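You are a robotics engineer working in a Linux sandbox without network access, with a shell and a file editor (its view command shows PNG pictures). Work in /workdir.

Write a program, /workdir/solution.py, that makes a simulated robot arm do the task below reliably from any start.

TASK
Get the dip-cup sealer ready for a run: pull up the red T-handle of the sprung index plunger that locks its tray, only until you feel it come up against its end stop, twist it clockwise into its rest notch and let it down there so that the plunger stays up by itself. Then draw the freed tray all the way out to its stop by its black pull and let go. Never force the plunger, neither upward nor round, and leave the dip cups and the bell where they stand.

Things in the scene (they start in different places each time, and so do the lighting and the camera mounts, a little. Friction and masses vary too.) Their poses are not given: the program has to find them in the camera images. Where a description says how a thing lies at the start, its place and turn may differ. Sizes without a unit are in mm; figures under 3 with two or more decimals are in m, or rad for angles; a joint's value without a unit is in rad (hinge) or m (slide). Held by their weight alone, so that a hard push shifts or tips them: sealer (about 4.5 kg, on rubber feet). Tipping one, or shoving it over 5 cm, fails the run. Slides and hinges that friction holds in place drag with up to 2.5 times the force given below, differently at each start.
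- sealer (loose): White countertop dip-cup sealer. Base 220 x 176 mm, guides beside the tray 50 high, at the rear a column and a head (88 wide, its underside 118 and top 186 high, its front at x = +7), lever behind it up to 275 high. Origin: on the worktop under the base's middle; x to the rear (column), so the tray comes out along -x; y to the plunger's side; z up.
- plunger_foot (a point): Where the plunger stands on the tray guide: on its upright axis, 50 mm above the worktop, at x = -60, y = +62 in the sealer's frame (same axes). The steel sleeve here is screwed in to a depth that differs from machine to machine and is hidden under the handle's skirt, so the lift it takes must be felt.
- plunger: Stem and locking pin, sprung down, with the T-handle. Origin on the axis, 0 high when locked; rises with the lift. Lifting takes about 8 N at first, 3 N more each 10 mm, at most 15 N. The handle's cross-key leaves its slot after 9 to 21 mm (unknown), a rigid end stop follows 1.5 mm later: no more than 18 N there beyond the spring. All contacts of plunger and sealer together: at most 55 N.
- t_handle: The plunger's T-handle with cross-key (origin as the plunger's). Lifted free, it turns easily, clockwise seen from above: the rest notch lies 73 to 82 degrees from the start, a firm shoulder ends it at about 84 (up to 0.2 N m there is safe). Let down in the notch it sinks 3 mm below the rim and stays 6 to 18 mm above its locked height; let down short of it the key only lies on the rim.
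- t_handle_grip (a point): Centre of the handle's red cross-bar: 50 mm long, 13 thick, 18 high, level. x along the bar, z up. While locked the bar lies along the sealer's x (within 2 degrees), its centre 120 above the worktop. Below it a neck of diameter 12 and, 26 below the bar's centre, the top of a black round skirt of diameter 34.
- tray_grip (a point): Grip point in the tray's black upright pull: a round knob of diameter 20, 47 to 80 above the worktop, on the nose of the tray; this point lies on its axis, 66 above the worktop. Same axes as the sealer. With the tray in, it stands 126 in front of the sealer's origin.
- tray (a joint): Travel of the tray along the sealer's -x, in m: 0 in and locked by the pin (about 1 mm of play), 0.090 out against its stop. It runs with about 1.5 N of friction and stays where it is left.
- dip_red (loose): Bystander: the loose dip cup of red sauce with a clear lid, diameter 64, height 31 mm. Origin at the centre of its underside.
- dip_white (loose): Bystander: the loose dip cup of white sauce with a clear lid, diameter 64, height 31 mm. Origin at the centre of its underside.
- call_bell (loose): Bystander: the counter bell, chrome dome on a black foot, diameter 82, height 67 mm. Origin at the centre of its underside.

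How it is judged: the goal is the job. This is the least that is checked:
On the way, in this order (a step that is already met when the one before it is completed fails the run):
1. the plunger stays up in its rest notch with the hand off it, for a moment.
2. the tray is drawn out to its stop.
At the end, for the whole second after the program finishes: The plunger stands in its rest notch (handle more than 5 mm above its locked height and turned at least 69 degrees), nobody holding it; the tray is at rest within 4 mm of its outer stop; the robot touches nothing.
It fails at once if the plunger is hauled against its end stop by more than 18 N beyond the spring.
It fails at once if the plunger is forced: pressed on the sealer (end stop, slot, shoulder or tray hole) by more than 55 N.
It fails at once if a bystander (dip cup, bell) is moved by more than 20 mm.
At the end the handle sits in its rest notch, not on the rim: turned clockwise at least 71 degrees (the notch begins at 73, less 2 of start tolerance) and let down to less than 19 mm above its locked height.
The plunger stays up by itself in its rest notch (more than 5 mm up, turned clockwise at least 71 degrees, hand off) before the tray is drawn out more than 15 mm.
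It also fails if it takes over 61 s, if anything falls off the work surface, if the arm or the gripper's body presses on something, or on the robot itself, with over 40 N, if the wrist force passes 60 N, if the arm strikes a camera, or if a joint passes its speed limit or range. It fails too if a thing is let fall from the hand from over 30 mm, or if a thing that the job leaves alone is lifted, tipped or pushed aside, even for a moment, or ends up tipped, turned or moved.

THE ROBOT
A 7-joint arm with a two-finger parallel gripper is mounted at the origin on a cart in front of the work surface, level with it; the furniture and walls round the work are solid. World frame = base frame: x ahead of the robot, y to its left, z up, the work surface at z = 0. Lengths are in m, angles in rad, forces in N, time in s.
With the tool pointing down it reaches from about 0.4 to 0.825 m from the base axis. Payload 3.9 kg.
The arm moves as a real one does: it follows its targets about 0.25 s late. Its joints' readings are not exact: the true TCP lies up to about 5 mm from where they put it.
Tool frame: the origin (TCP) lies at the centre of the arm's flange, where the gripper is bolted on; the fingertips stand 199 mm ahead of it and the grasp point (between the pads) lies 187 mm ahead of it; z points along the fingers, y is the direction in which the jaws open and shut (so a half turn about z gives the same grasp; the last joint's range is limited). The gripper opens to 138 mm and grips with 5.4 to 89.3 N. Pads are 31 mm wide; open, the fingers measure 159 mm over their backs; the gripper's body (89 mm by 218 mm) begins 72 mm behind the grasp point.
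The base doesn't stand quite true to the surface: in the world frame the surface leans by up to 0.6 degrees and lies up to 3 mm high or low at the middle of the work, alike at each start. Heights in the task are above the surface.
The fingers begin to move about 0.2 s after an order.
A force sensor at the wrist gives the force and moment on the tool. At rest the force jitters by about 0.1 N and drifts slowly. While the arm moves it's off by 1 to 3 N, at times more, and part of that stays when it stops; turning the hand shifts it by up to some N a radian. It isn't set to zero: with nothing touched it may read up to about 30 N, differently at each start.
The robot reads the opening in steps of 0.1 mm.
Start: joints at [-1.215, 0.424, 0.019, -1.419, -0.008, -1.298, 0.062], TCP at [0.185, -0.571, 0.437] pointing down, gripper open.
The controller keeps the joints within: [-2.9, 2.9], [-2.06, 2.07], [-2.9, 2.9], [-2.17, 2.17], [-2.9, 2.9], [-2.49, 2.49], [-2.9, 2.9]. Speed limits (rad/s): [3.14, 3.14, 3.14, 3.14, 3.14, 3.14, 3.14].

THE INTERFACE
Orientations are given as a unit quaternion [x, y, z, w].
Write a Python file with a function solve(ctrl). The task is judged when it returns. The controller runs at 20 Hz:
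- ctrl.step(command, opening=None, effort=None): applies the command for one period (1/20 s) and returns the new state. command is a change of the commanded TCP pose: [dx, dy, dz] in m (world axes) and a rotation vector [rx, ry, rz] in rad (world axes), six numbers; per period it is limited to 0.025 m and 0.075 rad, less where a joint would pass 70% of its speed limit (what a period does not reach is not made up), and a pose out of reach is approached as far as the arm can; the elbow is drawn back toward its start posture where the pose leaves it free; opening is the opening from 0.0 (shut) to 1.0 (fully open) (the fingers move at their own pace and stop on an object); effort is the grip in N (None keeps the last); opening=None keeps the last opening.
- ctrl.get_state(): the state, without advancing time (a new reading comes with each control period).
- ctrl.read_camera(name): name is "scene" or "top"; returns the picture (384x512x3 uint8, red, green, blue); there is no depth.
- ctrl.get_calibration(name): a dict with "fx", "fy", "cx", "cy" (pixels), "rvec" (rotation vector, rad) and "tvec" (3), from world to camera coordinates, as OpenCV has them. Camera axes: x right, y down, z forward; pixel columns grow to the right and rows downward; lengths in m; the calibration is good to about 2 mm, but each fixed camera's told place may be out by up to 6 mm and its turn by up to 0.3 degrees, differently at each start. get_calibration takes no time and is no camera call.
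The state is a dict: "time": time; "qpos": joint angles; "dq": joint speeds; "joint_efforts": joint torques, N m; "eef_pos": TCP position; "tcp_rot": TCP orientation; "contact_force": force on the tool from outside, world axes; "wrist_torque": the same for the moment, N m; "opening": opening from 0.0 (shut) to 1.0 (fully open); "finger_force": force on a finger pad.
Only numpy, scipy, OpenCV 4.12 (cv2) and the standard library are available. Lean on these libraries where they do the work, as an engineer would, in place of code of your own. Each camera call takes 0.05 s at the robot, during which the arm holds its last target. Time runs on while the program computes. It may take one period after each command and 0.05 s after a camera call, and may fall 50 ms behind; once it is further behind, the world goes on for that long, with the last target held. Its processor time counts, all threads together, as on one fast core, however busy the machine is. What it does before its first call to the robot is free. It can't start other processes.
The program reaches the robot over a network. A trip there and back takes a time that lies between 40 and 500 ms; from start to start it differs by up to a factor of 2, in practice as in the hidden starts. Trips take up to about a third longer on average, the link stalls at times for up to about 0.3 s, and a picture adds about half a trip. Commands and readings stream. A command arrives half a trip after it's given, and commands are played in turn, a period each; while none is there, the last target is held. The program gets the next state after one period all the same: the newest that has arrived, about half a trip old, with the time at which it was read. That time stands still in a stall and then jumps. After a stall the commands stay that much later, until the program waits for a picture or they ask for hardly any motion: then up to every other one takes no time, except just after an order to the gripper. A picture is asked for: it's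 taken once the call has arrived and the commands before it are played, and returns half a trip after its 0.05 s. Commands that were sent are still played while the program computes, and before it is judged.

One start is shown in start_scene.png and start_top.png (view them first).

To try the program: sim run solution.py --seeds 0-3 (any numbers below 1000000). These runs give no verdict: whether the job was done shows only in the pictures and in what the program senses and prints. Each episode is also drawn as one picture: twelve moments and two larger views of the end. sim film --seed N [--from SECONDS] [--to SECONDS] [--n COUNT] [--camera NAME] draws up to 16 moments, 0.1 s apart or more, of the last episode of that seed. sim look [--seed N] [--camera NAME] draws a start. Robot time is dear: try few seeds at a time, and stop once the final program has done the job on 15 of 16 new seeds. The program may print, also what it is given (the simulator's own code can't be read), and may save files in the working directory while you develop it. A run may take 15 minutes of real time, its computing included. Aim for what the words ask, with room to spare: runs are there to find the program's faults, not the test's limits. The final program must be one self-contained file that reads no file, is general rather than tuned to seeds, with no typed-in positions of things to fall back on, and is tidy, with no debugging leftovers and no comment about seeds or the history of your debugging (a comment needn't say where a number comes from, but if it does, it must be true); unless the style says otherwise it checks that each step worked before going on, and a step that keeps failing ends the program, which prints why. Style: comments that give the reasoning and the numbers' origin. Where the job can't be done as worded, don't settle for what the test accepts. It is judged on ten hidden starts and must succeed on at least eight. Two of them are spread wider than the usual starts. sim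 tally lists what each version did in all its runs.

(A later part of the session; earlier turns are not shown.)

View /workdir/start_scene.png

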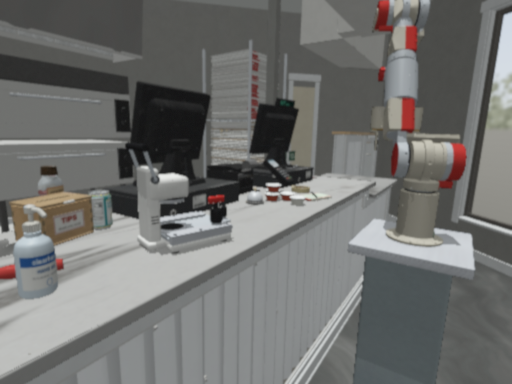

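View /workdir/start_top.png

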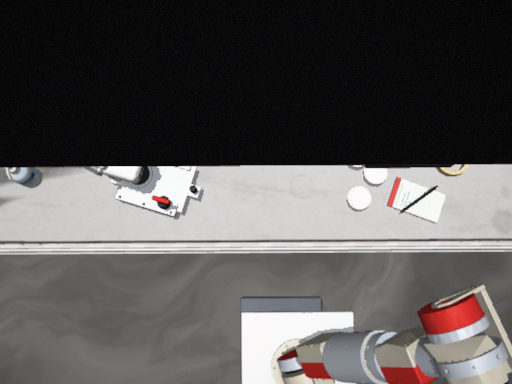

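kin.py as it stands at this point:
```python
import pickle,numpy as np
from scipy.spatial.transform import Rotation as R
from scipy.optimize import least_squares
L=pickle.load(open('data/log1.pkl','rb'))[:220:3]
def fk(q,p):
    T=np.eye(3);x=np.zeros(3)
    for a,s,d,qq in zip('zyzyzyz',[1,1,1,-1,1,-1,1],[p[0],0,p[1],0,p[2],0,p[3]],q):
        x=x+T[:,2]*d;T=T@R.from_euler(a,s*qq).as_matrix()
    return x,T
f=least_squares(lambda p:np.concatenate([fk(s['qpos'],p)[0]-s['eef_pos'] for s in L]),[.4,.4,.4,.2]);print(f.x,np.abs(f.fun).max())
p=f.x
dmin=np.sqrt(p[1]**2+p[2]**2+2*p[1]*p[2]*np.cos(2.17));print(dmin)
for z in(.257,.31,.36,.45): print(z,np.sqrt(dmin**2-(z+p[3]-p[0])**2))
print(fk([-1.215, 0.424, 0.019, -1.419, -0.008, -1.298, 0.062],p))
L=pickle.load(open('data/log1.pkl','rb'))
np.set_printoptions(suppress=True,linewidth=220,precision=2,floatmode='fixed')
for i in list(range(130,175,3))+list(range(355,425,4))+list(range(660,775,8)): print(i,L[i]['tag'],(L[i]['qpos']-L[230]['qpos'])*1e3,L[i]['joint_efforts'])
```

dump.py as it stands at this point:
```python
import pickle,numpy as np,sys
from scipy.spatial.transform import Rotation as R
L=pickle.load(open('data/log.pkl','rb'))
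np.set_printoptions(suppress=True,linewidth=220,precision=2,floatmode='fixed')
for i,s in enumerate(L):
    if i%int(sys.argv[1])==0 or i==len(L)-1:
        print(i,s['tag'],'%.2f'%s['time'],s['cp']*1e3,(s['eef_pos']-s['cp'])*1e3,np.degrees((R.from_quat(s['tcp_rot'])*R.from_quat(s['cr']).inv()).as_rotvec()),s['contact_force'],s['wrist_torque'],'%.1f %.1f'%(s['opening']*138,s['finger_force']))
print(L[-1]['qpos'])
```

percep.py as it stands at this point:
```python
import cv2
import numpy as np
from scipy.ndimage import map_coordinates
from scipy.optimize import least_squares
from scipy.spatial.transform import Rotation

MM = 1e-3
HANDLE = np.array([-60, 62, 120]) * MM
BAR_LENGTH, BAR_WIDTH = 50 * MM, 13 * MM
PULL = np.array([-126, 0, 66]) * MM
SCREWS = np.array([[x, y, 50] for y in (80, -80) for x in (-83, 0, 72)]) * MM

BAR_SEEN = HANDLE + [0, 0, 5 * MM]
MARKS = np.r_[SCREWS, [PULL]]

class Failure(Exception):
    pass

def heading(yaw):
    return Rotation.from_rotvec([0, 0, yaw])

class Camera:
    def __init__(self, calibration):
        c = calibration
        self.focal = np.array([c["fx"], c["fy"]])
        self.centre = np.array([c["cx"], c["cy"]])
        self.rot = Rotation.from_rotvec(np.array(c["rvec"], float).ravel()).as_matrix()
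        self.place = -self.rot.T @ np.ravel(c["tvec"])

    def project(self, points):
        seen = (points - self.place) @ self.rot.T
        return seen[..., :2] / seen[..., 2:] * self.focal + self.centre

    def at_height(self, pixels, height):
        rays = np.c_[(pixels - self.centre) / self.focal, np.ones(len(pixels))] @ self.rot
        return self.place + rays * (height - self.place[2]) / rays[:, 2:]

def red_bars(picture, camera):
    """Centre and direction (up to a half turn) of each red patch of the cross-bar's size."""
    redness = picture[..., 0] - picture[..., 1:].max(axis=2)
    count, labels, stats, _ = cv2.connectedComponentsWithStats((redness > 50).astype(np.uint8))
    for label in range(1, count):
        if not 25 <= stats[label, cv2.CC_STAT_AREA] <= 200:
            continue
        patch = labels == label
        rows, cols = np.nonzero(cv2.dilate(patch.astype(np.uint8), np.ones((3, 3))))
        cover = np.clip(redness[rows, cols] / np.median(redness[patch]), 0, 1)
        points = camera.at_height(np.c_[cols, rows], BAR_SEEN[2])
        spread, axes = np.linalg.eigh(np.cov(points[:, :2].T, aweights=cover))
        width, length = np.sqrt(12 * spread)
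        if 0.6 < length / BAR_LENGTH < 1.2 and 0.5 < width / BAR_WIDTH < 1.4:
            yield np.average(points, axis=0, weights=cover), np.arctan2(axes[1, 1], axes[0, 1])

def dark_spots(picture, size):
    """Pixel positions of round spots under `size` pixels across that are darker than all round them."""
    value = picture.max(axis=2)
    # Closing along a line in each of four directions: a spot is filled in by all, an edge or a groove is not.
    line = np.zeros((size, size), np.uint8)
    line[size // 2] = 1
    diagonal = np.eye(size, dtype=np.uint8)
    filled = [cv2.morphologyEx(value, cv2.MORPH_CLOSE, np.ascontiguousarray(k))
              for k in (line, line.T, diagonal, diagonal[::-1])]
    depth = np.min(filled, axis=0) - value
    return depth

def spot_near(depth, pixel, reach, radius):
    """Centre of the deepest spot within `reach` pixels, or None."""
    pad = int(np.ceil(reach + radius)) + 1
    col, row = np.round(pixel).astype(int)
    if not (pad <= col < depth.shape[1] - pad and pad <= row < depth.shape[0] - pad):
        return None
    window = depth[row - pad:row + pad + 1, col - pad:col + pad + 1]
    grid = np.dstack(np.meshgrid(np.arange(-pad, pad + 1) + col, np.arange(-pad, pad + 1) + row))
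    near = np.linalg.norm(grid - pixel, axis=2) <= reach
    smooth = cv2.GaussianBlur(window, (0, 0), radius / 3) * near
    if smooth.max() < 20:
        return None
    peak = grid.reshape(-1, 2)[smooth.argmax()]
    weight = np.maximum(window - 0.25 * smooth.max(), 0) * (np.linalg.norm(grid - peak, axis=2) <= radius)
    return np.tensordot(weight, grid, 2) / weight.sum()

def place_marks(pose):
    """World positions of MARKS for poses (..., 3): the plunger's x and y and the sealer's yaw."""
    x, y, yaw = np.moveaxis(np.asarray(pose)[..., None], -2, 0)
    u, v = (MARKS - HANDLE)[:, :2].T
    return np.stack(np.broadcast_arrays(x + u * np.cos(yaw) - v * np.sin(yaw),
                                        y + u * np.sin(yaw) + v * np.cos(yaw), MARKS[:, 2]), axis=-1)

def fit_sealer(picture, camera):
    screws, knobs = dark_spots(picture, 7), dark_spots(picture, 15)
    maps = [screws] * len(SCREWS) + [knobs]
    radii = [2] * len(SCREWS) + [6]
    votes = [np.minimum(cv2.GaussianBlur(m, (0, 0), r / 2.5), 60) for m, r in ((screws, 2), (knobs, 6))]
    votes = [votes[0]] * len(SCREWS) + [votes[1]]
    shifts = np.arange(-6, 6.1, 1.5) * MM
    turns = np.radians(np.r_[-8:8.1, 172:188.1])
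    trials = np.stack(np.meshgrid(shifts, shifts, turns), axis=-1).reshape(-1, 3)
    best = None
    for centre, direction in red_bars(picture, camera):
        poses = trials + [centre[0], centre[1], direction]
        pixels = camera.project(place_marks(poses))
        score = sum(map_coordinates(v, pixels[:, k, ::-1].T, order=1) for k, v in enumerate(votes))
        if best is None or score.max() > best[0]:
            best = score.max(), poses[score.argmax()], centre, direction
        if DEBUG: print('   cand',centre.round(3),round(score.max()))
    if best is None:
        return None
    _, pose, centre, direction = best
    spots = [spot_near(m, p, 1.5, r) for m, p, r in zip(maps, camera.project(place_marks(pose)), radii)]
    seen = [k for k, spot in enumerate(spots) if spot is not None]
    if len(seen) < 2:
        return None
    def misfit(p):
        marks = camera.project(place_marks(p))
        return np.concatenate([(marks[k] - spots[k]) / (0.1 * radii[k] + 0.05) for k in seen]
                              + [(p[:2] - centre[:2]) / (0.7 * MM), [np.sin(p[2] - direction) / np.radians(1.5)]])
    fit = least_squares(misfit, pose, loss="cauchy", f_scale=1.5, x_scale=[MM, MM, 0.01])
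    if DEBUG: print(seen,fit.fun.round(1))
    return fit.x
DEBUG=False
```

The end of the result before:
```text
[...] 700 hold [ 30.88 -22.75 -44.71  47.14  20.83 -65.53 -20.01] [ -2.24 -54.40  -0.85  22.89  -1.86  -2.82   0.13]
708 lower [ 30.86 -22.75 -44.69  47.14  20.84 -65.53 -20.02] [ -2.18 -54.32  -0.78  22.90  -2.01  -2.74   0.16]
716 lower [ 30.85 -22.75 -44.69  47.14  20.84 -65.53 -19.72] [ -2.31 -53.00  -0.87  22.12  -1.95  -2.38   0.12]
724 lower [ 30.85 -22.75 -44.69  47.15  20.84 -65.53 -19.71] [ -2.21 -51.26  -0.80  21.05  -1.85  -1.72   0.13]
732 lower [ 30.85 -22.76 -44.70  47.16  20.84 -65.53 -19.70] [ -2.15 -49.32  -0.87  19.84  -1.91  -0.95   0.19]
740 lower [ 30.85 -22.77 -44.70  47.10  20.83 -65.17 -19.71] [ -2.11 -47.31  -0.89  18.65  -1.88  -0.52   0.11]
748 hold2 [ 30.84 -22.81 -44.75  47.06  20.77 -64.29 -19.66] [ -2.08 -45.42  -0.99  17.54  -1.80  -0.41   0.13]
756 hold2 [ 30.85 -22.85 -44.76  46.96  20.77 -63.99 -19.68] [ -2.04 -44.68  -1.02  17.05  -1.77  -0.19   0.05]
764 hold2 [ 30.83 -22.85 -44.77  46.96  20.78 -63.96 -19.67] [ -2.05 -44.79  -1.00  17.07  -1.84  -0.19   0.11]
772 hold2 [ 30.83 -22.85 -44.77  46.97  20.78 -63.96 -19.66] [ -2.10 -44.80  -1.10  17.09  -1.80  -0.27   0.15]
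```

```bash
cd /workdir; cat > kin.py <<'E'
import pickle,numpy as np,itertools
from scipy.spatial.transform import Rotation as R
from scipy.optimize import least_squares
L=pickle.load(open('data/log1.pkl','rb'))[:220:2]
def frames(q,sg):
    T=np.eye(3);out=[T]
    for a,s,qq in zip('zyzyzyz',sg,q):
        T=T@R.from_euler(a,s*qq).as_matrix();out.append(T)
    return out
for s3,s5,s7 in itertools.product([1,-1],repeat=3):
    sg=[1,1,s3,-1,s5,-1,s7];E=[R.from_matrix(frames(s['qpos'],sg)[-1]).inv()*R.from_quat(s['tcp_rot']) for s in L]
    e=max((x*E[0].inv()).magnitude() for x in E)
    if e<1e-3:break
print(sg,e)
A=np.vstack([np.hstack(frames(s['qpos'],sg)) for s in L]);b=np.concatenate([s['eef_pos'] for s in L])
p=np.linalg.lstsq(A,b,rcond=1e-7)[0];print(p.reshape(-1,3).round(4),np.abs(A@p-b).max())
for q2 in np.arange(-.2,.5,.05):
    x=np.hstack(frames([0,q2,0,-2.17,0,-(np.pi-2.17-q2),0],sg))@p;print(round(q2,2),np.hypot(*x[:2]).round(3),x[2].round(3))
E
python3 kin.py
```

```text
[1, 1, 1, -1, 1, -1, 1] 6.994682783367717e-16
[[-0.      0.      0.1169]
 [-0.      0.0328  0.117 ]
 [ 0.      0.0328  0.251 ]
 [-0.     -0.0285  0.251 ]
 [-0.     -0.0285  0.2031]
 [ 0.     -0.0207  0.2031]
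 [-0.     -0.0207  0.0721]
 [ 0.      0.      0.0721]] 1.3322676295501878e-15
-0.2 0.276 0.424
-0.15 0.293 0.41
-0.1 0.308 0.395
-0.05 0.323 0.379
-0.0 0.337 0.363
0.05 0.35 0.346
0.1 0.362 0.328
0.15 0.374 0.309
0.2 0.384 0.291
0.25 0.394 0.271
0.3 0.402 0.251
0.35 0.41 0.231
0.4 0.416 0.21
0.45 0.422 0.19
```

```bash
cd /workdir; cat > solution.py <<'E'
"""Latch the dip-cup sealer's index plunger in its rest notch, then draw its tray out.

The top camera gives the sealer's pose. Camera and arm together may be off by over 10 mm and the
plunger's lift is unknown, so the rest is done by feel: the hand gives way to sideways forces, and
each stop is recognised from the wrist force. The arm is springy (measured: about 2 N/mm) and an
order shows in the readings up to 1.2 s later (0.25 s arm, 0.67 s link, 0.3 s stall). Running into a
stop therefore adds up to 2.4 N for each mm/s, which sets the speeds near the stops.
"""
from collections import deque

import cv2
import numpy as np
from scipy.ndimage import map_coordinates
from scipy.optimize import least_squares
from scipy.spatial.transform import Rotation

MM = 1e-3
DEG = np.pi / 180
UP = np.array([0.0, 0.0, 1.0])
LEVEL = np.diag([1.0, 1.0, 0.0])    # keeps the horizontal part of a vector

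# The sealer in its own frame, from the task description.
HANDLE = np.array([-60, 62, 120]) * MM
PULL = np.array([-126, 0, 66]) * MM
BAR_LENGTH, BAR_WIDTH, PULL_WIDTH = 50 * MM, 13 * MM, 20 * MM
TRAY_TRAVEL = 90 * MM
SPRING_PRELOAD, SPRING_RATE, SPRING_MAX = 8.0, 0.3 / MM, 15.0
SHORTEST_LIFT, LONGEST_LIFT = 10.5 * MM, 22.5 * MM      # to the end stop
NOTCH = (73 * DEG, 82 * DEG)
# The dark screw heads on the two guides, measured in top pictures. With the pull they fix the yaw
# far better than the short bar does, and tell the sealer's front from its rear.
SCREWS = np.array([[x, y, 50] for y in (80, -80) for x in (-83, 0, 72)]) * MM
MARKS = np.r_[SCREWS, [PULL]]

# The robot, from the task description unless noted.
PERIOD = 0.05
GRASP_DEPTH = 187 * MM      # flange to grasp point
FULL_OPENING = 138 * MM
WRIST_DEPTH = 331 * MM      # wrist joint to grasp point, fitted to logged joint angles
INNER_REACH = 0.42          # 0.40 with the hand upright at the pull's height, plus a margin
GIVE = 0.55 * MM            # per N: flex that the joint readings miss, measured against the end stop


class Failure(Exception):
    """A step did not work; the message says why."""


def heading(yaw):
    return Rotation.from_rotvec(yaw * UP)


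def pointing_down(yaw):
    """Upright hand with its x axis at `yaw`, so that the jaws shut across that direction."""
    return heading(yaw) * Rotation.from_rotvec([np.pi, 0, 0])


def wrap(angle):
    return (angle + np.pi) % (2 * np.pi) - np.pi


def ease(fraction):
    fraction = np.clip(fraction, 0, 1)
    return fraction ** 2 * (3 - 2 * fraction)


# ---------------------------------------------------------------- seeing

class Camera:
    def __init__(self, calibration):
        self.focal = np.array([calibration["fx"], calibration["fy"]])
        self.centre = np.array([calibration["cx"], calibration["cy"]])
        self.rot = cv2.Rodrigues(np.array(calibration["rvec"], float))[0]
        self.place = -self.rot.T @ np.ravel(calibration["tvec"])

    def project(self, points):
        seen = (points - self.place) @ self.rot.T
        return seen[..., :2] / seen[..., 2:] * self.focal + self.centre

    def at_height(self, pixels, height):
        rays = np.c_[(pixels - self.centre) / self.focal, np.ones(len(pixels))] @ self.rot
        return self.place + rays * (height - self.place[2]) / rays[:, 2:]


def red_bars(picture, camera):
    """Centre and direction (up to a half turn) of each red patch about the cross-bar's size."""
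    redness = picture[..., 0] - picture[..., 1:].max(axis=2)
    count, labels, stats, _ = cv2.connectedComponentsWithStats((redness > 50).astype(np.uint8))
    for label in range(1, count):
        if not 25 <= stats[label, cv2.CC_STAT_AREA] <= 200:     # the whole bar covers about 90 pixels
            continue
        patch = labels == label
        rows, cols = np.nonzero(cv2.dilate(patch.astype(np.uint8), np.ones((3, 3))))
        cover = np.clip(redness[rows, cols] / np.median(redness[patch]), 0, 1)
        # From above it is mostly the bar's upper half that shows.
        points = camera.at_height(np.c_[cols, rows], HANDLE[2] + 5 * MM)[:, :2]
        spread, axes = np.linalg.eigh(np.cov(points.T, aweights=cover))
        width, length = np.sqrt(12 * spread)    # a uniform strip's variance is its size squared / 12
        # The lower bounds are loose because the shelf may hide a part of the bar.
        if 0.5 < length / BAR_LENGTH < 1.2 and 0.4 < width / BAR_WIDTH < 1.4:
            yield np.average(points, axis=0, weights=cover), np.arctan2(axes[1, 1], axes[0, 1])


class DarkSpots:
    """Round spots of about `radius` pixels that are darker than everything round them."""

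    def __init__(self, picture, radius):
        self.radius = radius
        size = 2 * radius + 3
        line = np.zeros((size, size), np.uint8)
        line[size // 2] = 1
        diagonal = np.eye(size, dtype=np.uint8)
        # Closing along a line fills a spot in whatever the direction; an edge or groove survives one.
        value = picture.max(axis=2)
        filled = [cv2.morphologyEx(value, cv2.MORPH_CLOSE, np.ascontiguousarray(kernel))
                  for kernel in (line, line.T, diagonal, diagonal[::-1])]
        self.depth = np.min(filled, axis=0) - value
        # Capped, so that several marks in the right places outvote a single very dark one.
        self.votes = np.minimum(cv2.GaussianBlur(self.depth, (0, 0), radius / 2.5), 60)

    def vote(self, pixels):
        return map_coordinates(self.votes, np.atleast_2d(pixels)[:, ::-1].T, order=1)

    def centre_near(self, pixel):
        """Centre of the spot at about `pixel`, or None if none shows there."""
        if self.vote(pixel)[0] < 15:    # grey levels; pixel noise stays well below this
            return None
        span = np.arange(-self.radius - 3, self.radius + 4)
        grid = np.stack(np.meshgrid(span, span), axis=-1).reshape(-1, 2) + np.round(pixel)
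        depth = map_coordinates(self.depth, grid[:, ::-1].T, order=0)
        for _ in range(3):
            near = depth * (np.linalg.norm(grid - pixel, axis=1) <= self.radius + 0.5)
            if near.max() <= 0:
                return None
            pixel = np.average(grid, axis=0, weights=np.maximum(near - 0.25 * near.max(), 0))
        return pixel


def place_marks(pose):
    """World positions of MARKS for poses (..., 3): the plunger's x and y and the sealer's yaw."""
    x, y, yaw = np.moveaxis(np.asarray(pose)[..., None], -2, 0)
    u, v = (MARKS - HANDLE)[:, :2].T
    return np.stack(np.broadcast_arrays(x + u * np.cos(yaw) - v * np.sin(yaw),
                                        y + u * np.sin(yaw) + v * np.cos(yaw), MARKS[:, 2]), axis=-1)


def fit_sealer(picture, camera):
    """The bar's centre and the sealer's yaw, from the red patch that has the marks round it."""
    finders = [DarkSpots(picture, 2)] * len(SCREWS) + [DarkSpots(picture, 6)]
    shifts = np.arange(-9, 9.1, 1.5) * MM
    turns = np.r_[-10:10.1, 170:190.1] * DEG
    trials = np.stack(np.meshgrid(shifts, shifts, turns), axis=-1).reshape(-1, 3)
    # Among equally good matches prefer the one nearest to the bar (2 votes per mm).
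    handicap = 2 * np.linalg.norm(trials[:, :2], axis=1) / MM
    matches = []
    for centre, direction in red_bars(picture, camera):
        poses = trials + [*centre, direction]
        pixels = camera.project(place_marks(poses))
        score = sum(finder.vote(pixels[:, k]) for k, finder in enumerate(finders)) - handicap
        matches.append((score.max(), poses[score.argmax()], centre, direction))
    if not matches:
        raise Failure("no red handle shows in the top picture")
    _, guess, centre, direction = max(matches, key=lambda match: match[0])
    spots = [f.centre_near(p) for f, p in zip(finders, camera.project(place_marks(guess)))]
    seen = [k for k, spot in enumerate(spots) if spot is not None]
    if len(seen) < 2:
        raise Failure("no red patch in the top picture has the sealer's screws or pull round it")

    def misfit(pose):
        """Each error in units of its usual scatter; the pull's outline is vaguer than a screw's."""
        marks = camera.project(place_marks(pose))
        errors = [(marks[k] - spots[k]) / (0.12 * finders[k].radius) for k in seen]
        return np.concatenate(errors + [(pose[:2] - centre) / (0.7 * MM),
                                        [np.sin(pose[2] - direction) / (1.5 * DEG)]])

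    # The robust loss discounts whatever the shelf's edge has cut in half.
    x, y, yaw = least_squares(misfit, guess, loss="cauchy", f_scale=1.5, x_scale=[MM, MM, DEG]).x
    return np.array([x, y, HANDLE[2]]), wrap(yaw)


def find_sealer(ctrl):
    picture = ctrl.read_camera("top").astype(np.float32)
    return fit_sealer(picture, Camera(ctrl.get_calibration("top")))


# ---------------------------------------------------------------- moving

class Hand:
    """The gripper, placed by its grasp point.

    All moves are relative: the controller's own target is not told, and the sticky joints rest up
    to 9 mm from it, so each move starts from the pose that was read.
    """

    def __init__(self, ctrl):
        self.ctrl = ctrl
        self.state = ctrl.get_state()
        self.fresh = True
        self.readings = deque([self.state], maxlen=6)
        self.tare()

    @property
    def rot(self):
        return Rotation.from_quat(self.state["tcp_rot"])

    @property
    def pos(self):
        return self.state["eef_pos"] + self.rot.apply(GRASP_DEPTH * UP)

    @property
    def yaw(self):
        x, y, _ = self.rot.apply([1, 0, 0])
        return np.arctan2(y, x)

    @property
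    def gap(self):
        return self.state["opening"] * FULL_OPENING

    @property
    def force(self):
        return self._mean("contact_force", 3) - self.zero_force

    @property
    def twist_torque(self):
        return self._mean("wrist_torque", 3)[2] - self.zero_torque

    def _mean(self, key, count):
        return np.mean([reading[key] for reading in list(self.readings)[-count:]], axis=0)

    def tare(self):
        self.zero_force = self._mean("contact_force", 6)
        self.zero_torque = self._mean("wrist_torque", 6)[2]

    def step(self, shift=(0, 0, 0), turn=(0, 0, 0), **jaws):
        state = self.ctrl.step(np.r_[shift, turn], **jaws)
        self.fresh = state["time"] > self.state["time"]     # false while the link stalls
        self.state = state
        if self.fresh:
            self.readings.append(state)

    def jaws(self, gap, effort):
        self.step(opening=gap / FULL_OPENING, effort=effort)

    def settle(self, at_least=0.5, at_most=2.0):
        """Wait until the last six readings lie within 1 mm, so that the orders sent have played out."""
        for tick in range(round(at_most / PERIOD)):
            self.step()
            spread = np.ptp([reading["eef_pos"] for reading in self.readings], axis=0).max()
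            if tick * PERIOD >= at_least and self.fresh and spread < 1 * MM:
                return

    def follow(self, path, rot, seconds, limit=15.0):
        """Take the grasp point along path(0..1) while turning to `rot`; back off if it meets something."""
        start = self.rot
        turn = (rot * start.inv()).as_rotvec()
        fractions = ease(np.linspace(0, 1, round(seconds / PERIOD) + 1))
        flange = [path(f) - (Rotation.from_rotvec(f * turn) * start).apply(GRASP_DEPTH * UP) for f in fractions]
        steps = list(zip(np.diff(flange, axis=0), np.outer(np.diff(fractions), turn)))
        self.tare()
        for done, (shift, spin) in enumerate(steps):
            if np.linalg.norm(self.force) > limit:
                for back_shift, back_spin in steps[:done][::-1]:
                    self.step(-back_shift, -back_spin)
                self.settle()
                raise Failure("the hand met something on its way")
            self.step(shift, spin)

    def move(self, goal, rot, seconds):
        start = self.pos
        self.follow(lambda f: start + f * (goal - start), rot, seconds)
        self.settle()

    def swing(self, goal, rot):
        """Go round the base to `goal`, drawing in early to clear the tills and coming down late."""
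        def polar(p):
            return np.array([np.hypot(p[0], p[1]), np.arctan2(p[1], p[0]), p[2]])

        start, change = polar(self.pos), polar(goal) - polar(self.pos)

        def path(f):
            radius, bearing, height = start + change * [ease(2 * f), f, ease(3 * f - 2)]
            return np.array([radius * np.cos(bearing), radius * np.sin(bearing), height])

        turn = (rot * self.rot.inv()).magnitude()
        # 0.6 rad/s on average peaks at 0.9, under the controller's 1.5 rad/s and 0.5 m/s.
        self.follow(path, rot, max(1.5, abs(change[1]) / 0.5, turn / 0.6), limit=25.0)
        self.settle()

    def feel(self, velocity=(0, 0, 0), spin=0.0, loose=LEVEL, aim=(0, 0, 0)):
        """One period at `velocity`, giving way to forces other than `aim` in the `loose` directions.

        0.6 mm/s per N against 2 N/mm keeps the loop stable at the longest delay. Forces under 1 N
        are sensor error. During a stall the hand waits instead of running on blind.
        """
        if not self.fresh:
            return self.step()
        push = loose @ (self.force - aim)
        size = np.linalg.norm(push)
        speed = np.clip(0.6 * (size - 1.0), 0, 6) * MM
        self.step((velocity + push * speed / max(size, 1.0)) * PERIOD, spin * UP * PERIOD)

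    def grip(self, name, width, slack, effort):
        """Shut softly, centre on the thing by giving way to it, and only then grip firmly."""
        self.tare()
        self.jaws(0.0, 8.0)
        calm = 0
        for tick in range(round(4.0 / PERIOD)):
            self.feel()
            holding = self.state["finger_force"] > 3 and -2 * MM < self.gap - width < slack
            calm = calm + 1 if holding and np.linalg.norm(LEVEL @ self.force) < 3.5 else 0
            if calm >= 4 or self.gap < width / 2:
                break
        if not holding:
            raise Failure(f"the jaws did not shut on the {name} (opening {self.gap / MM:.1f} mm)")
        self.jaws(0.0, effort)
        for _ in range(round(0.4 / PERIOD)):
            self.feel()

    def let_go(self, gap, rise):
        """Open, wait until the jaws are seen to be open, and withdraw along the fingers."""
        self.jaws(gap, 20.0)
        for _ in range(round(3.0 / PERIOD)):
            self.step()
            if self.gap > gap - 3 * MM:
                return self.move(self.pos - self.rot.apply(rise * UP), self.rot, 1.0)
        raise Failure("the jaws did not open")


def attempt(action, tries=2):
    """Repeat a step that failed; the last failure ends the program."""
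    for _ in range(tries - 1):
        try:
            return action()
        except Failure as failure:
            print(f"Trying again: {failure}")
    return action()


# ---------------------------------------------------------------- the plunger

class Plunger:
    # 23 mm of room on each side of the bar, for the 15 mm that camera and arm can be off together.
    OPENING = 60 * MM
    # Gripping 2 mm high keeps the gripper's body (72 mm up) 14 mm or more above the 186 mm head
    # once the handle is turned; the fingertips still reach the bar's lower edge.
    GRIP_RAISE = 2 * MM
    HOVER = 45 * MM
    STOP_FORCE = 3.5        # N beyond the spring: above the sensor's error, far below the 18 N allowed

    def __init__(self, hand, bar, yaw):
        self.hand, self.yaw = hand, yaw
        self.grip_at = bar + self.GRIP_RAISE * UP
        # Of the two equal grasps take the one nearer the last joint's middle (hand's x pointing outward).
        outward = np.arctan2(bar[1], bar[0])
        self.hand_yaw = yaw if abs(wrap(yaw - NOTCH[0] / 2 - outward)) < np.pi / 2 else yaw + np.pi
        self.locked_at = None

    @property
    def pull(self):
        return -self.hand.force[2]

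    @property
    def height(self):
        """The hand's true height: what the joints say, less the flex under the load."""
        return self.hand.pos[2] - GIVE * self.pull

    @property
    def lift(self):
        return self.height - self.locked_at[2]

    @property
    def spring(self):
        return min(SPRING_PRELOAD + SPRING_RATE * max(self.lift, 0), SPRING_MAX)

    @property
    def turned(self):
        """Clockwise from the sealer's x axis; the flat pads keep the bar square to the hand."""
        return wrap(self.hand_yaw - self.hand.yaw)

    def approach(self):
        self.hand.jaws(self.OPENING, 20.0)
        self.hand.swing(self.grip_at + self.HOVER * UP, pointing_down(self.hand_yaw))

    def take(self):
        hand = self.hand
        hand.move(self.grip_at, pointing_down(self.hand_yaw), 1.6)
        try:
            if np.linalg.norm(hand.force) > 6 or np.linalg.norm(hand.pos - self.grip_at) > 8 * MM:
                raise Failure("the fingers did not get down beside the handle")
            # 50 N holds the 33 N that the plunger may be pulled with at a friction as low as 0.33.
            hand.grip("handle", BAR_WIDTH, 2 * MM, 50.0)
        except Failure:
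            hand.let_go(self.OPENING, self.HOVER)
            raise
        self.locked_at = np.r_[hand.pos[:2], self.height]

    def check_hold(self):
        if abs(self.hand.gap - BAR_WIDTH) > 2 * MM:
            raise Failure("the handle slipped in the jaws")

    def raise_to_stop(self):
        """Lift until the force climbs clear of the spring's line; returns the lift there."""
        hand = self.hand
        # The arm's flex takes up 4 mm before the plunger moves, so the first 12 mm cannot reach the stop.
        quick = 12 * MM if self.lift < 3 * MM else 0.0
        for _ in range(round(14.0 / PERIOD)):
            self.check_hold()
            beyond = self.pull - self.spring
            if beyond > self.STOP_FORCE and self.lift > SHORTEST_LIFT - 3 * MM:
                return self.lift
            if beyond > 2.5 * self.STOP_FORCE:
                raise Failure(f"the plunger jammed after {self.lift / MM:.0f} mm")
            if self.lift > LONGEST_LIFT + 8 * MM:
                break
            speed = 8 * MM if quick > 0 else 3.5 * MM if beyond < self.STOP_FORCE / 2 else 2 * MM
            quick -= speed * PERIOD * hand.fresh
            hand.feel(speed * UP)
        raise Failure("no end stop was felt on lifting the plunger")

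    def hold_up(self, spin=0.0):
        """One period with the plunger kept lightly against its stop, so that the key clears the rim."""
        self.check_hold()
        if abs(self.hand.twist_torque) > 0.15:      # 0.2 N m is the most that is safe
            return False
        self.hand.feel(spin=spin, loose=np.eye(3), aim=-(self.spring + self.STOP_FORCE + 1) * UP)
        return True

    def twist(self, goal):
        """Turn to `goal`, slowly at both ends, where the key could meet its slot or the shoulder."""
        angle = goal - self.turned
        # 20 degrees a second leaves the hand time to follow the axis if it holds the bar off centre.
        ticks = round(max(abs(angle) / (20 * DEG), 1.0) / PERIOD)
        turns = list(np.diff(ease(np.linspace(0, 1, ticks + 1))) * angle) + [0.0] * round(0.8 / PERIOD)
        for turn in turns:
            while not self.hand.fresh:
                self.hand.step()
            if not self.hold_up(-turn / PERIOD):
                self.ease_twist()
                break
        if not NOTCH[0] + DEG < self.turned < NOTCH[1]:
            raise Failure(f"the handle stands at {self.turned / DEG:.0f} degrees, not over its notch")

    def ease_twist(self):
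        """Take back the orders still on their way, and two degrees more, after meeting resistance."""
        back = self.ordered_yaw_excess() + 2 * DEG
        for _ in range(5):
            self.hand.step(turn=back / 5 * UP)
        self.hand.settle(at_least=1.0)

    def ordered_yaw_excess(self):
        return 0.0

    def let_down(self):
        """Lower until the sealer carries the spring's load; returns the lift that is left."""
        for _ in range(round(10.0 / PERIOD)):
            if self.pull < 2.0:
                self.hand.settle()
                return self.lift
            # Slower as the load fades, so that the late orders do not press the handle down.
            self.hand.feel(-np.clip(0.55 * self.pull, 2, 7) * MM * UP)
        raise Failure("the plunger did not come to rest on being let down")

    def latch(self):
        self.raise_to_stop()
        self.twist(np.mean(NOTCH))
        top = self.lift
        rest = self.let_down()
        print(f"top {top / MM:.1f} rest {rest / MM:.1f} turned {self.turned / DEG:.1f}")
        if rest < 3 * MM:
            raise Failure("the plunger fell back into its slot")

    def axis(self):
        """Where the plunger stands as the arm measures it.

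        Centred on the bar, the hand lies on the bar's line; the two lines, before and after the
        twist, cross on the axis.
        """
        normals = np.array([heading(self.yaw - a).apply([0, 1, 0])[:2] for a in (0, self.turned)])
        offsets = [normals[0] @ self.locked_at[:2], normals[1] @ self.hand.pos[:2]]
        return np.r_[np.linalg.solve(normals, offsets), HANDLE[2]]


# ---------------------------------------------------------------- the tray

class Tray:
    OPENING = 52 * MM
    GRIP_RAISE = 5 * MM     # keeps the fingertips 12 mm above the knob's foot
    HOVER = 45 * MM
    # The gripper's body comes down to the raised bar's height. Turning it by 20 degrees widens the
    # room between the two from 10 to 28 mm.
    SKEW = 20 * DEG
    STOP_FORCE = 8.0        # the tray drags with up to 3.75 N and the sensor errs by up to 3 N

    def __init__(self, hand, bar, yaw, hand_yaw):
        self.hand = hand
        self.out = heading(yaw).apply([-1, 0, 0])
        self.start = bar + heading(yaw).apply(PULL - HANDLE) + self.GRIP_RAISE * UP
        self.drawn = 0.0
        # If the draw passes too near the base for an upright hand, lean the wrist outward.
        along = np.clip(-self.start @ self.out, 0, TRAY_TRAVEL + 10 * MM)
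        nearest = LEVEL @ (self.start + along * self.out)
        radius = np.linalg.norm(nearest)
        self.lean = np.arcsin(np.clip((INNER_REACH - radius) / WRIST_DEPTH, 0, 0.4))
        self.rot = (Rotation.from_rotvec(self.lean * np.cross(UP, nearest / radius))
                    * pointing_down(hand_yaw + self.SKEW))

    def above(self):
        return self.start + self.drawn * self.out - self.rot.apply(self.HOVER * UP)

    def approach(self):
        """Cross over at the present height, above the handle, and only then come down."""
        hand = self.hand
        hand.jaws(self.OPENING, 20.0)
        start, change = hand.pos, self.above() - hand.pos
        hand.follow(lambda f: start + change * [ease(1.5 * f), ease(1.5 * f), ease(2 * f - 1)], self.rot, 2.6)
        hand.settle()

    def open(self):
        hand = self.hand
        hand.move(self.start + self.drawn * self.out, self.rot, 1.4)
        try:
            if np.linalg.norm(hand.force) > 6:
                raise Failure("the fingers did not get down beside the pull")
            # Leaning pads meet the knob at its edges and so stay further apart.
            hand.grip("pull", PULL_WIDTH, 3 * MM + 30 * MM * np.sin(self.lean), 25.0)
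            self.draw()
        finally:
            hand.let_go(self.OPENING, self.HOVER)

    def draw(self):
        hand = self.hand
        across = LEVEL - np.outer(self.out, self.out) + np.outer(UP, UP)
        origin = hand.pos @ self.out + GIVE * (hand.force @ self.out) - self.drawn
        ordered, speed = self.drawn, 0.0
        for _ in range(round(14.0 / PERIOD)):
            drag = -hand.force @ self.out
            self.drawn = hand.pos @ self.out - GIVE * drag - origin
            if hand.gap < PULL_WIDTH - 3 * MM:
                raise Failure("the pull slipped out of the jaws")
            at_end = self.drawn > TRAY_TRAVEL - 8 * MM
            if drag > self.STOP_FORCE and at_end:
                print(f"drawn {self.drawn / MM:.1f}")
                return
            if drag > 1.5 * self.STOP_FORCE:
                for _ in range(round(2.0 / PERIOD)):
                    hand.feel(loose=np.eye(3))
                raise Failure(f"the tray stuck after {self.drawn / MM:.0f} mm")
            if self.drawn > TRAY_TRAVEL + 15 * MM:
                break
            # Creep until the tray is seen to run free, and again where its stop is due.
            wanted = 5 * MM if self.drawn < 3 * MM else np.clip(2 * (TRAY_TRAVEL - ordered), 4 * MM, 30 * MM)
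            speed = min(wanted, speed + 3 * MM)
            ordered += speed * PERIOD * hand.fresh
            hand.feel(speed * self.out, loose=across)
        raise Failure("no stop was felt on drawing the tray")


def solve(ctrl):
    try:
        bar, yaw = attempt(lambda: find_sealer(ctrl), tries=3)
        hand = Hand(ctrl)
        plunger = Plunger(hand, bar, yaw)
        plunger.approach()
        attempt(plunger.take)
        plunger.latch()
        print("cam", bar, yaw / DEG, "axis", plunger.axis() - bar)
        tray = Tray(hand, plunger.axis(), yaw, plunger.hand_yaw)
        hand.let_go(40 * MM, 40 * MM)
        tray.approach()
        attempt(tray.open)
        print("The plunger rests in its notch and the tray is out.")
    except Failure as failure:
        print(f"Stopped: {failure}")
E
cat > wrap.txt <<'E'


# ---- test wrapper: logs the run, then parks the arm and photographs the result
import pickle, sys
_solve = solve
class _Log:
    def __init__(s,c): s.c=c; s.L=[]; s.p=np.zeros(6)
    def step(s,cmd,**k):
        st=s.c.step(cmd,**k); s.p=s.p+cmd
        f=sys._getframe(1); n=[]
        while f and len(n)<6: n.append(f.f_code.co_name); f=f.f_back
        tag=[x for x in n if x not in('step','feel','hold_up','attempt','solve','<module>')][:2]
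        s.L.append(dict(st,cmd=s.p.copy(),tag='/'.join(tag))); return st
    def __getattr__(s,n): return getattr(s.c,n)
def solve(ctrl):
    cal={n:ctrl.get_calibration(n) for n in('top','scene')}
    before={n:ctrl.read_camera(n) for n in cal}
    c=_Log(ctrl); _solve(c); print('END %.1f'%ctrl.get_state()['time'])
    h=Hand(ctrl)
    if h.gap>30*MM:
        h.move(h.pos+[0,0,.1],h.rot,1.0); h.swing(np.array([.4,-.3,.25]),pointing_down(0))
    after={n:ctrl.read_camera(n) for n in cal}
    k=int(abs(cal['top']['tvec'][0])*1e7); print('KEY',k)
    pickle.dump(dict(L=c.L,cal=cal,before=before,after=after),open(f'data/r{k}.pkl','wb'))
E
cat > go.sh <<'E'
cat ${2:-solution.py} wrap.txt > test.py; sim run test.py --seeds $1 > out.txt; grep -v -e KEY -e 'printed:' out.txt | sed 's/(forces smoothed.*limit)//'
python3 - <<'P'
import re,os
for b in re.split(r'(?m)^seed ',open('out.txt').read()):
    k=re.search(r'KEY (\d+)',b)
    if k: os.rename(f'data/r{k[1]}.pkl',f"data/run{b.split(':')[0]}.pkl")
P
E
cat > dump.py <<'E'
import pickle,numpy as np,sys
from scipy.spatial.transform import Rotation as R
L=pickle.load(open(f'data/run{sys.argv[1]}.pkl','rb'))['L']
np.set_printoptions(suppress=True,linewidth=220,precision=1,floatmode='fixed')
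pat=sys.argv[3].split(',') if len(sys.argv)>3 else ['']
f0=None
for i,s in enumerate(L):
    if s['tag'].startswith('jaws/grip') and s['finger_force']<1 or f0 is None: f0=np.mean([x['contact_force'] for x in L[max(0,i-5):i+1]],0);t0=s['wrist_torque'][2]
    if (i%int(sys.argv[2])==0) and any(p in s['tag'] for p in pat):
        r=R.from_quat(s['tcp_rot']);x=r.apply([1,0,0])
        print('%5.2f %-20s'%(s['time'],s['tag'][:20]),'c',s['cmd'][:3]*1e3,'%.1f'%np.degrees(s['cmd'][5]),'p',(s['eef_pos']+r.apply([0,0,.187]))*1e3,'%.1f'%np.degrees(np.arctan2(x[1],x[0])),'F',s['contact_force']-f0,'%.3f'%(s['wrist_torque'][2]-t0),'%.1f'%(s['opening']*138))
E
bash go.sh 5; python3 dump.py 5 6
```

```text
seed 5: ran (18.59 s, 0.05 s of it while the program computed)
  peaks : {'wrist_N': 22.59, 'joint_speed': 0.18}
    Stopped: the handle stands at 55 degrees, not over its notch
    END 16.8
seed 5 drawn, picture: /workdir/pics/film_16_5.png
1 run
 0.72 jaws/approach        c [0.0 0.0 0.0] 0.0 p [ 186.4 -568.0  240.9] -72.1 F [0.0 0.0 0.0] 0.000 138.0
 1.02 follow/swing         c [17.8  6.6  0.0] 2.2 p [ 186.6 -568.0  241.0] -72.1 F [-0.7 -0.2  0.6] 0.004 126.9
 1.32 follow/swing         c [64.5 31.2  0.0] 8.4 p [ 202.6 -562.4  246.0] -69.8 F [-0.9  1.1 -0.6] 0.043 61.9
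 1.62 follow/swing         c [125.8  83.4   0.0] 17.8 p [ 250.0 -541.4  252.3] -63.8 F [-0.1  0.6 -0.7] 0.090 59.9
 1.93 follow/swing         c [183.7 166.0   0.0] 29.8 p [ 310.0 -489.9  251.6] -54.6 F [-0.2 -0.0 -0.6] 0.178 59.9
 2.23 follow/swing         c [225.0 269.3   0.0] 43.6 p [ 368.7 -410.7  252.2] -43.0 F [ 0.5 -0.3  0.4] 0.315 59.9
 2.52 follow/swing         c [250.5 376.7   0.0] 58.6 p [ 408.8 -316.7  252.8] -30.4 F [-0.3 -1.2 -0.7] 0.463 59.9
 2.83 follow/swing         c [274.5 478.9   0.0] 74.0 p [ 434.2 -222.1  253.1] -17.2 F [ 0.0 -1.3 -0.0] 0.609 59.9
 3.12 follow/swing         c [283.1 580.7   0.0] 89.3 p [ 454.4 -123.4  253.1] -2.6 F [-0.2 -3.0  0.3] 0.803 59.9
 3.42 follow/swing         c [271.0 676.0 -12.0] 103.6 p [468.4 -23.1 252.8] 12.2 F [-2.6 -1.2 -0.6] 0.957 59.9
 3.68 follow/swing         c [244.3 756.8 -40.4] 116.2 p [464.6  65.2 247.8] 25.3 F [ 0.6  0.6 -0.6] 1.067 59.9
 4.03 follow/swing         c [211.9 818.4 -62.9] 126.6 p [439.8 164.6 223.7] 40.5 F [ 1.7 -0.9 -0.0] 1.170 59.9
 4.33 follow/swing         c [183.7 858.7 -72.4] 133.9 p [408.7 231.8 199.4] 51.6 F [-0.0 -0.7  0.7] 1.198 59.9
 4.61 follow/swing         c [168.3 877.4 -73.9] 137.5 p [379.3 277.7 186.8] 59.6 F [ 0.4 -0.1 -1.5] 1.232 59.9
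 4.92 settle/swing         c [167.2 878.7 -73.9] 137.8 p [358.7 305.1 181.3] 64.8 F [-0.8 -0.3 -1.4] 1.236 59.9
 5.22 settle/swing         c [167.2 878.7 -73.9] 137.8 p [353.6 307.4 175.6] 65.7 F [-0.1 -1.2  0.0] 1.228 59.9
 5.53 settle/swing         c [167.2 878.7 -73.9] 137.8 p [353.7 308.5 175.3] 65.7 F [ 0.2 -1.5 -0.8] 1.274 59.9
 5.83 follow/move          c [167.2 878.7 -74.5] 137.8 p [354.4 309.7 176.1] 65.7 F [ 0.1 -1.8 -0.4] 1.261 59.9
 6.11 follow/move          c [167.3 878.7 -82.3] 137.7 p [354.6 310.0 176.0] 65.7 F [ 0.1 -1.5 -0.6] 1.259 59.9
 6.42 follow/move          c [167.6 878.8 -95.8] 137.7 p [355.3 310.7 170.9] 65.7 F [-0.1 -0.9 -0.7] 1.219 59.9
 6.72 follow/move          c [ 167.9  878.8 -110.8] 137.7 p [356.6 312.1 159.8] 65.7 F [-0.3 -1.9  0.5] 1.251 59.9
 7.01 follow/move          c [ 168.1  878.9 -122.9] 137.7 p [354.0 310.0 144.7] 65.8 F [-0.0 -1.1 -0.6] 1.248 59.9
 7.32 follow/move          c [ 168.2  878.9 -127.8] 137.7 p [352.5 311.3 131.1] 66.0 F [-0.1 -1.3 -0.1] 1.263 59.9
 7.62 settle/move          c [ 168.2  878.9 -127.8] 137.7 p [353.3 308.8 123.7] 65.7 F [-0.2 -1.4 -0.8] 1.260 59.9
 7.92 settle/move          c [ 168.2  878.9 -127.8] 137.7 p [352.6 307.6 121.9] 65.7 F [-0.2 -1.3 -0.6] 1.253 59.9
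 8.10 grip/take            c [ 168.2  878.9 -127.8] 137.7 p [351.9 306.8 121.2] 65.7 F [-0.1  0.2  0.1] 0.000 59.9
 8.53 grip/take            c [ 168.2  878.9 -127.8] 137.7 p [353.0 307.8 122.0] 65.7 F [ 0.2 -0.0 -0.0] 0.006 54.1
 8.82 grip/take            c [ 168.2  878.9 -127.8] 137.7 p [352.9 308.5 122.2] 65.8 F [-1.6  0.5  1.0] 0.016 13.2
 9.11 grip/take            c [ 168.1  878.9 -127.8] 137.7 p [352.8 308.6 122.2] 65.8 F [-2.1  0.9  1.3] 0.021 12.9
 9.43 raise_to_stop/latch  c [ 167.9  879.0 -127.4] 137.7 p [352.9 308.5 122.3] 65.8 F [-3.1  1.2  1.2] 0.026 12.9
 9.72 raise_to_stop/latch  c [ 167.5  879.1 -125.0] 137.7 p [352.9 308.5 122.3] 65.7 F [-3.0  1.5 -0.4] 0.017 12.9
10.02 raise_to_stop/latch  c [ 167.2  879.3 -122.6] 137.7 p [353.0 308.6 123.2] 65.7 F [-2.3  1.7 -4.1] 0.040 12.9
10.32 raise_to_stop/latch  c [ 167.0  879.6 -120.2] 137.7 p [353.0 309.0 124.6] 65.7 F [-0.5  2.8 -7.6] 0.027 12.9
10.62 raise_to_stop/latch  c [ 166.9  879.9 -117.8] 137.7 p [353.0 309.2 127.4] 65.7 F [-0.2  2.7 -8.8] 0.023 12.9
10.93 raise_to_stop/latch  c [ 166.9  880.2 -115.4] 137.7 p [352.8 309.3 131.0] 65.7 F [ 0.2  2.5 -9.2] 0.020 12.9
11.22 raise_to_stop/latch  c [ 167.0  880.5 -114.4] 137.7 p [352.7 309.4 133.7] 65.7 F [  1.8   2.0 -10.5] 0.016 12.9
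11.51 raise_to_stop/latch  c [ 167.2  880.8 -113.3] 137.7 p [352.7 309.6 135.2] 65.7 F [  2.2   2.2 -10.9] 0.008 12.9
11.82 raise_to_stop/latch  c [ 167.5  881.0 -112.3] 137.7 p [352.7 309.8 136.4] 65.7 F [  2.2   1.7 -10.9] 0.010 12.9
12.11 raise_to_stop/latch  c [ 167.8  881.3 -111.3] 137.7 p [352.7 310.1 137.2] 65.7 F [  3.5   2.0 -13.1] 0.003 12.9
12.43 raise_to_stop/latch  c [ 168.3  881.6 -110.7] 137.7 p [352.8 310.7 138.2] 65.7 F [  3.6   2.6 -14.8] 0.006 12.9
12.72 raise_to_stop/latch  c [ 168.8  882.0 -110.1] 137.7 p [353.0 311.1 138.9] 65.7 F [  3.7   2.8 -16.2] -0.005 12.9
13.03 twist/latch          c [ 169.3  882.4 -109.9] 137.4 p [353.3 311.8 139.7] 65.7 F [  2.8   2.8 -16.5] 0.011 12.9
13.32 twist/latch          c [ 169.8  882.9 -110.2] 134.8 p [353.8 312.7 140.7] 65.6 F [  3.7   3.6 -16.7] 0.030 12.9
13.62 twist/latch          c [ 170.3  883.4 -110.5] 130.0 p [354.3 313.6 141.7] 64.1 F [  3.9   5.1 -18.3] 0.020 12.9
13.93 twist/latch          c [ 170.9  884.0 -111.0] 123.6 p [354.8 313.1 142.5] 60.2 F [  4.0   3.2 -19.7] 0.014 12.9
14.22 twist/latch          c [ 171.4  884.5 -111.6] 115.8 p [354.8 313.3 142.3] 54.7 F [  2.9   3.3 -17.8] 0.005 12.9
14.52 twist/latch          c [ 171.8  884.9 -111.9] 107.2 p [355.0 313.7 142.1] 47.7 F [  1.0   2.5 -14.7] 0.000 12.9
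14.82 twist/latch          c [ 172.0  885.2 -111.7] 98.2 p [355.2 313.9 142.0] 39.3 F [  0.7   1.8 -13.0] -0.035 12.9
15.12 twist/latch          c [ 172.1  885.4 -111.3] 89.2 p [355.3 314.1 142.1] 30.8 F [  0.3   2.2 -13.5] -0.053 12.9
15.43 twist/latch          c [ 172.1  885.6 -111.0] 83.5 p [355.5 314.1 142.3] 21.6 F [  1.4   2.1 -14.0] -0.134 12.9
15.72 ease_twist/twist     c [ 172.1  885.7 -110.9] 82.4 p [355.8 314.0 142.6] 13.7 F [  1.3   1.6 -14.7] -0.206 12.9
16.02 settle/ease_twist    c [ 172.1  885.7 -110.9] 82.8 p [355.8 313.9 141.6] 10.2 F [ -0.5   2.5 -11.7] -0.238 12.9
16.32 settle/ease_twist    c [ 172.1  885.7 -110.9] 82.8 p [356.4 314.2 140.2] 10.5 F [-2.3 -0.4 -9.3] -0.245 12.9
16.62 settle/ease_twist    c [ 172.1  885.7 -110.9] 82.8 p [356.8 314.6 139.6] 10.7 F [-5.5 -2.7 -6.3] -0.252 13.0
```

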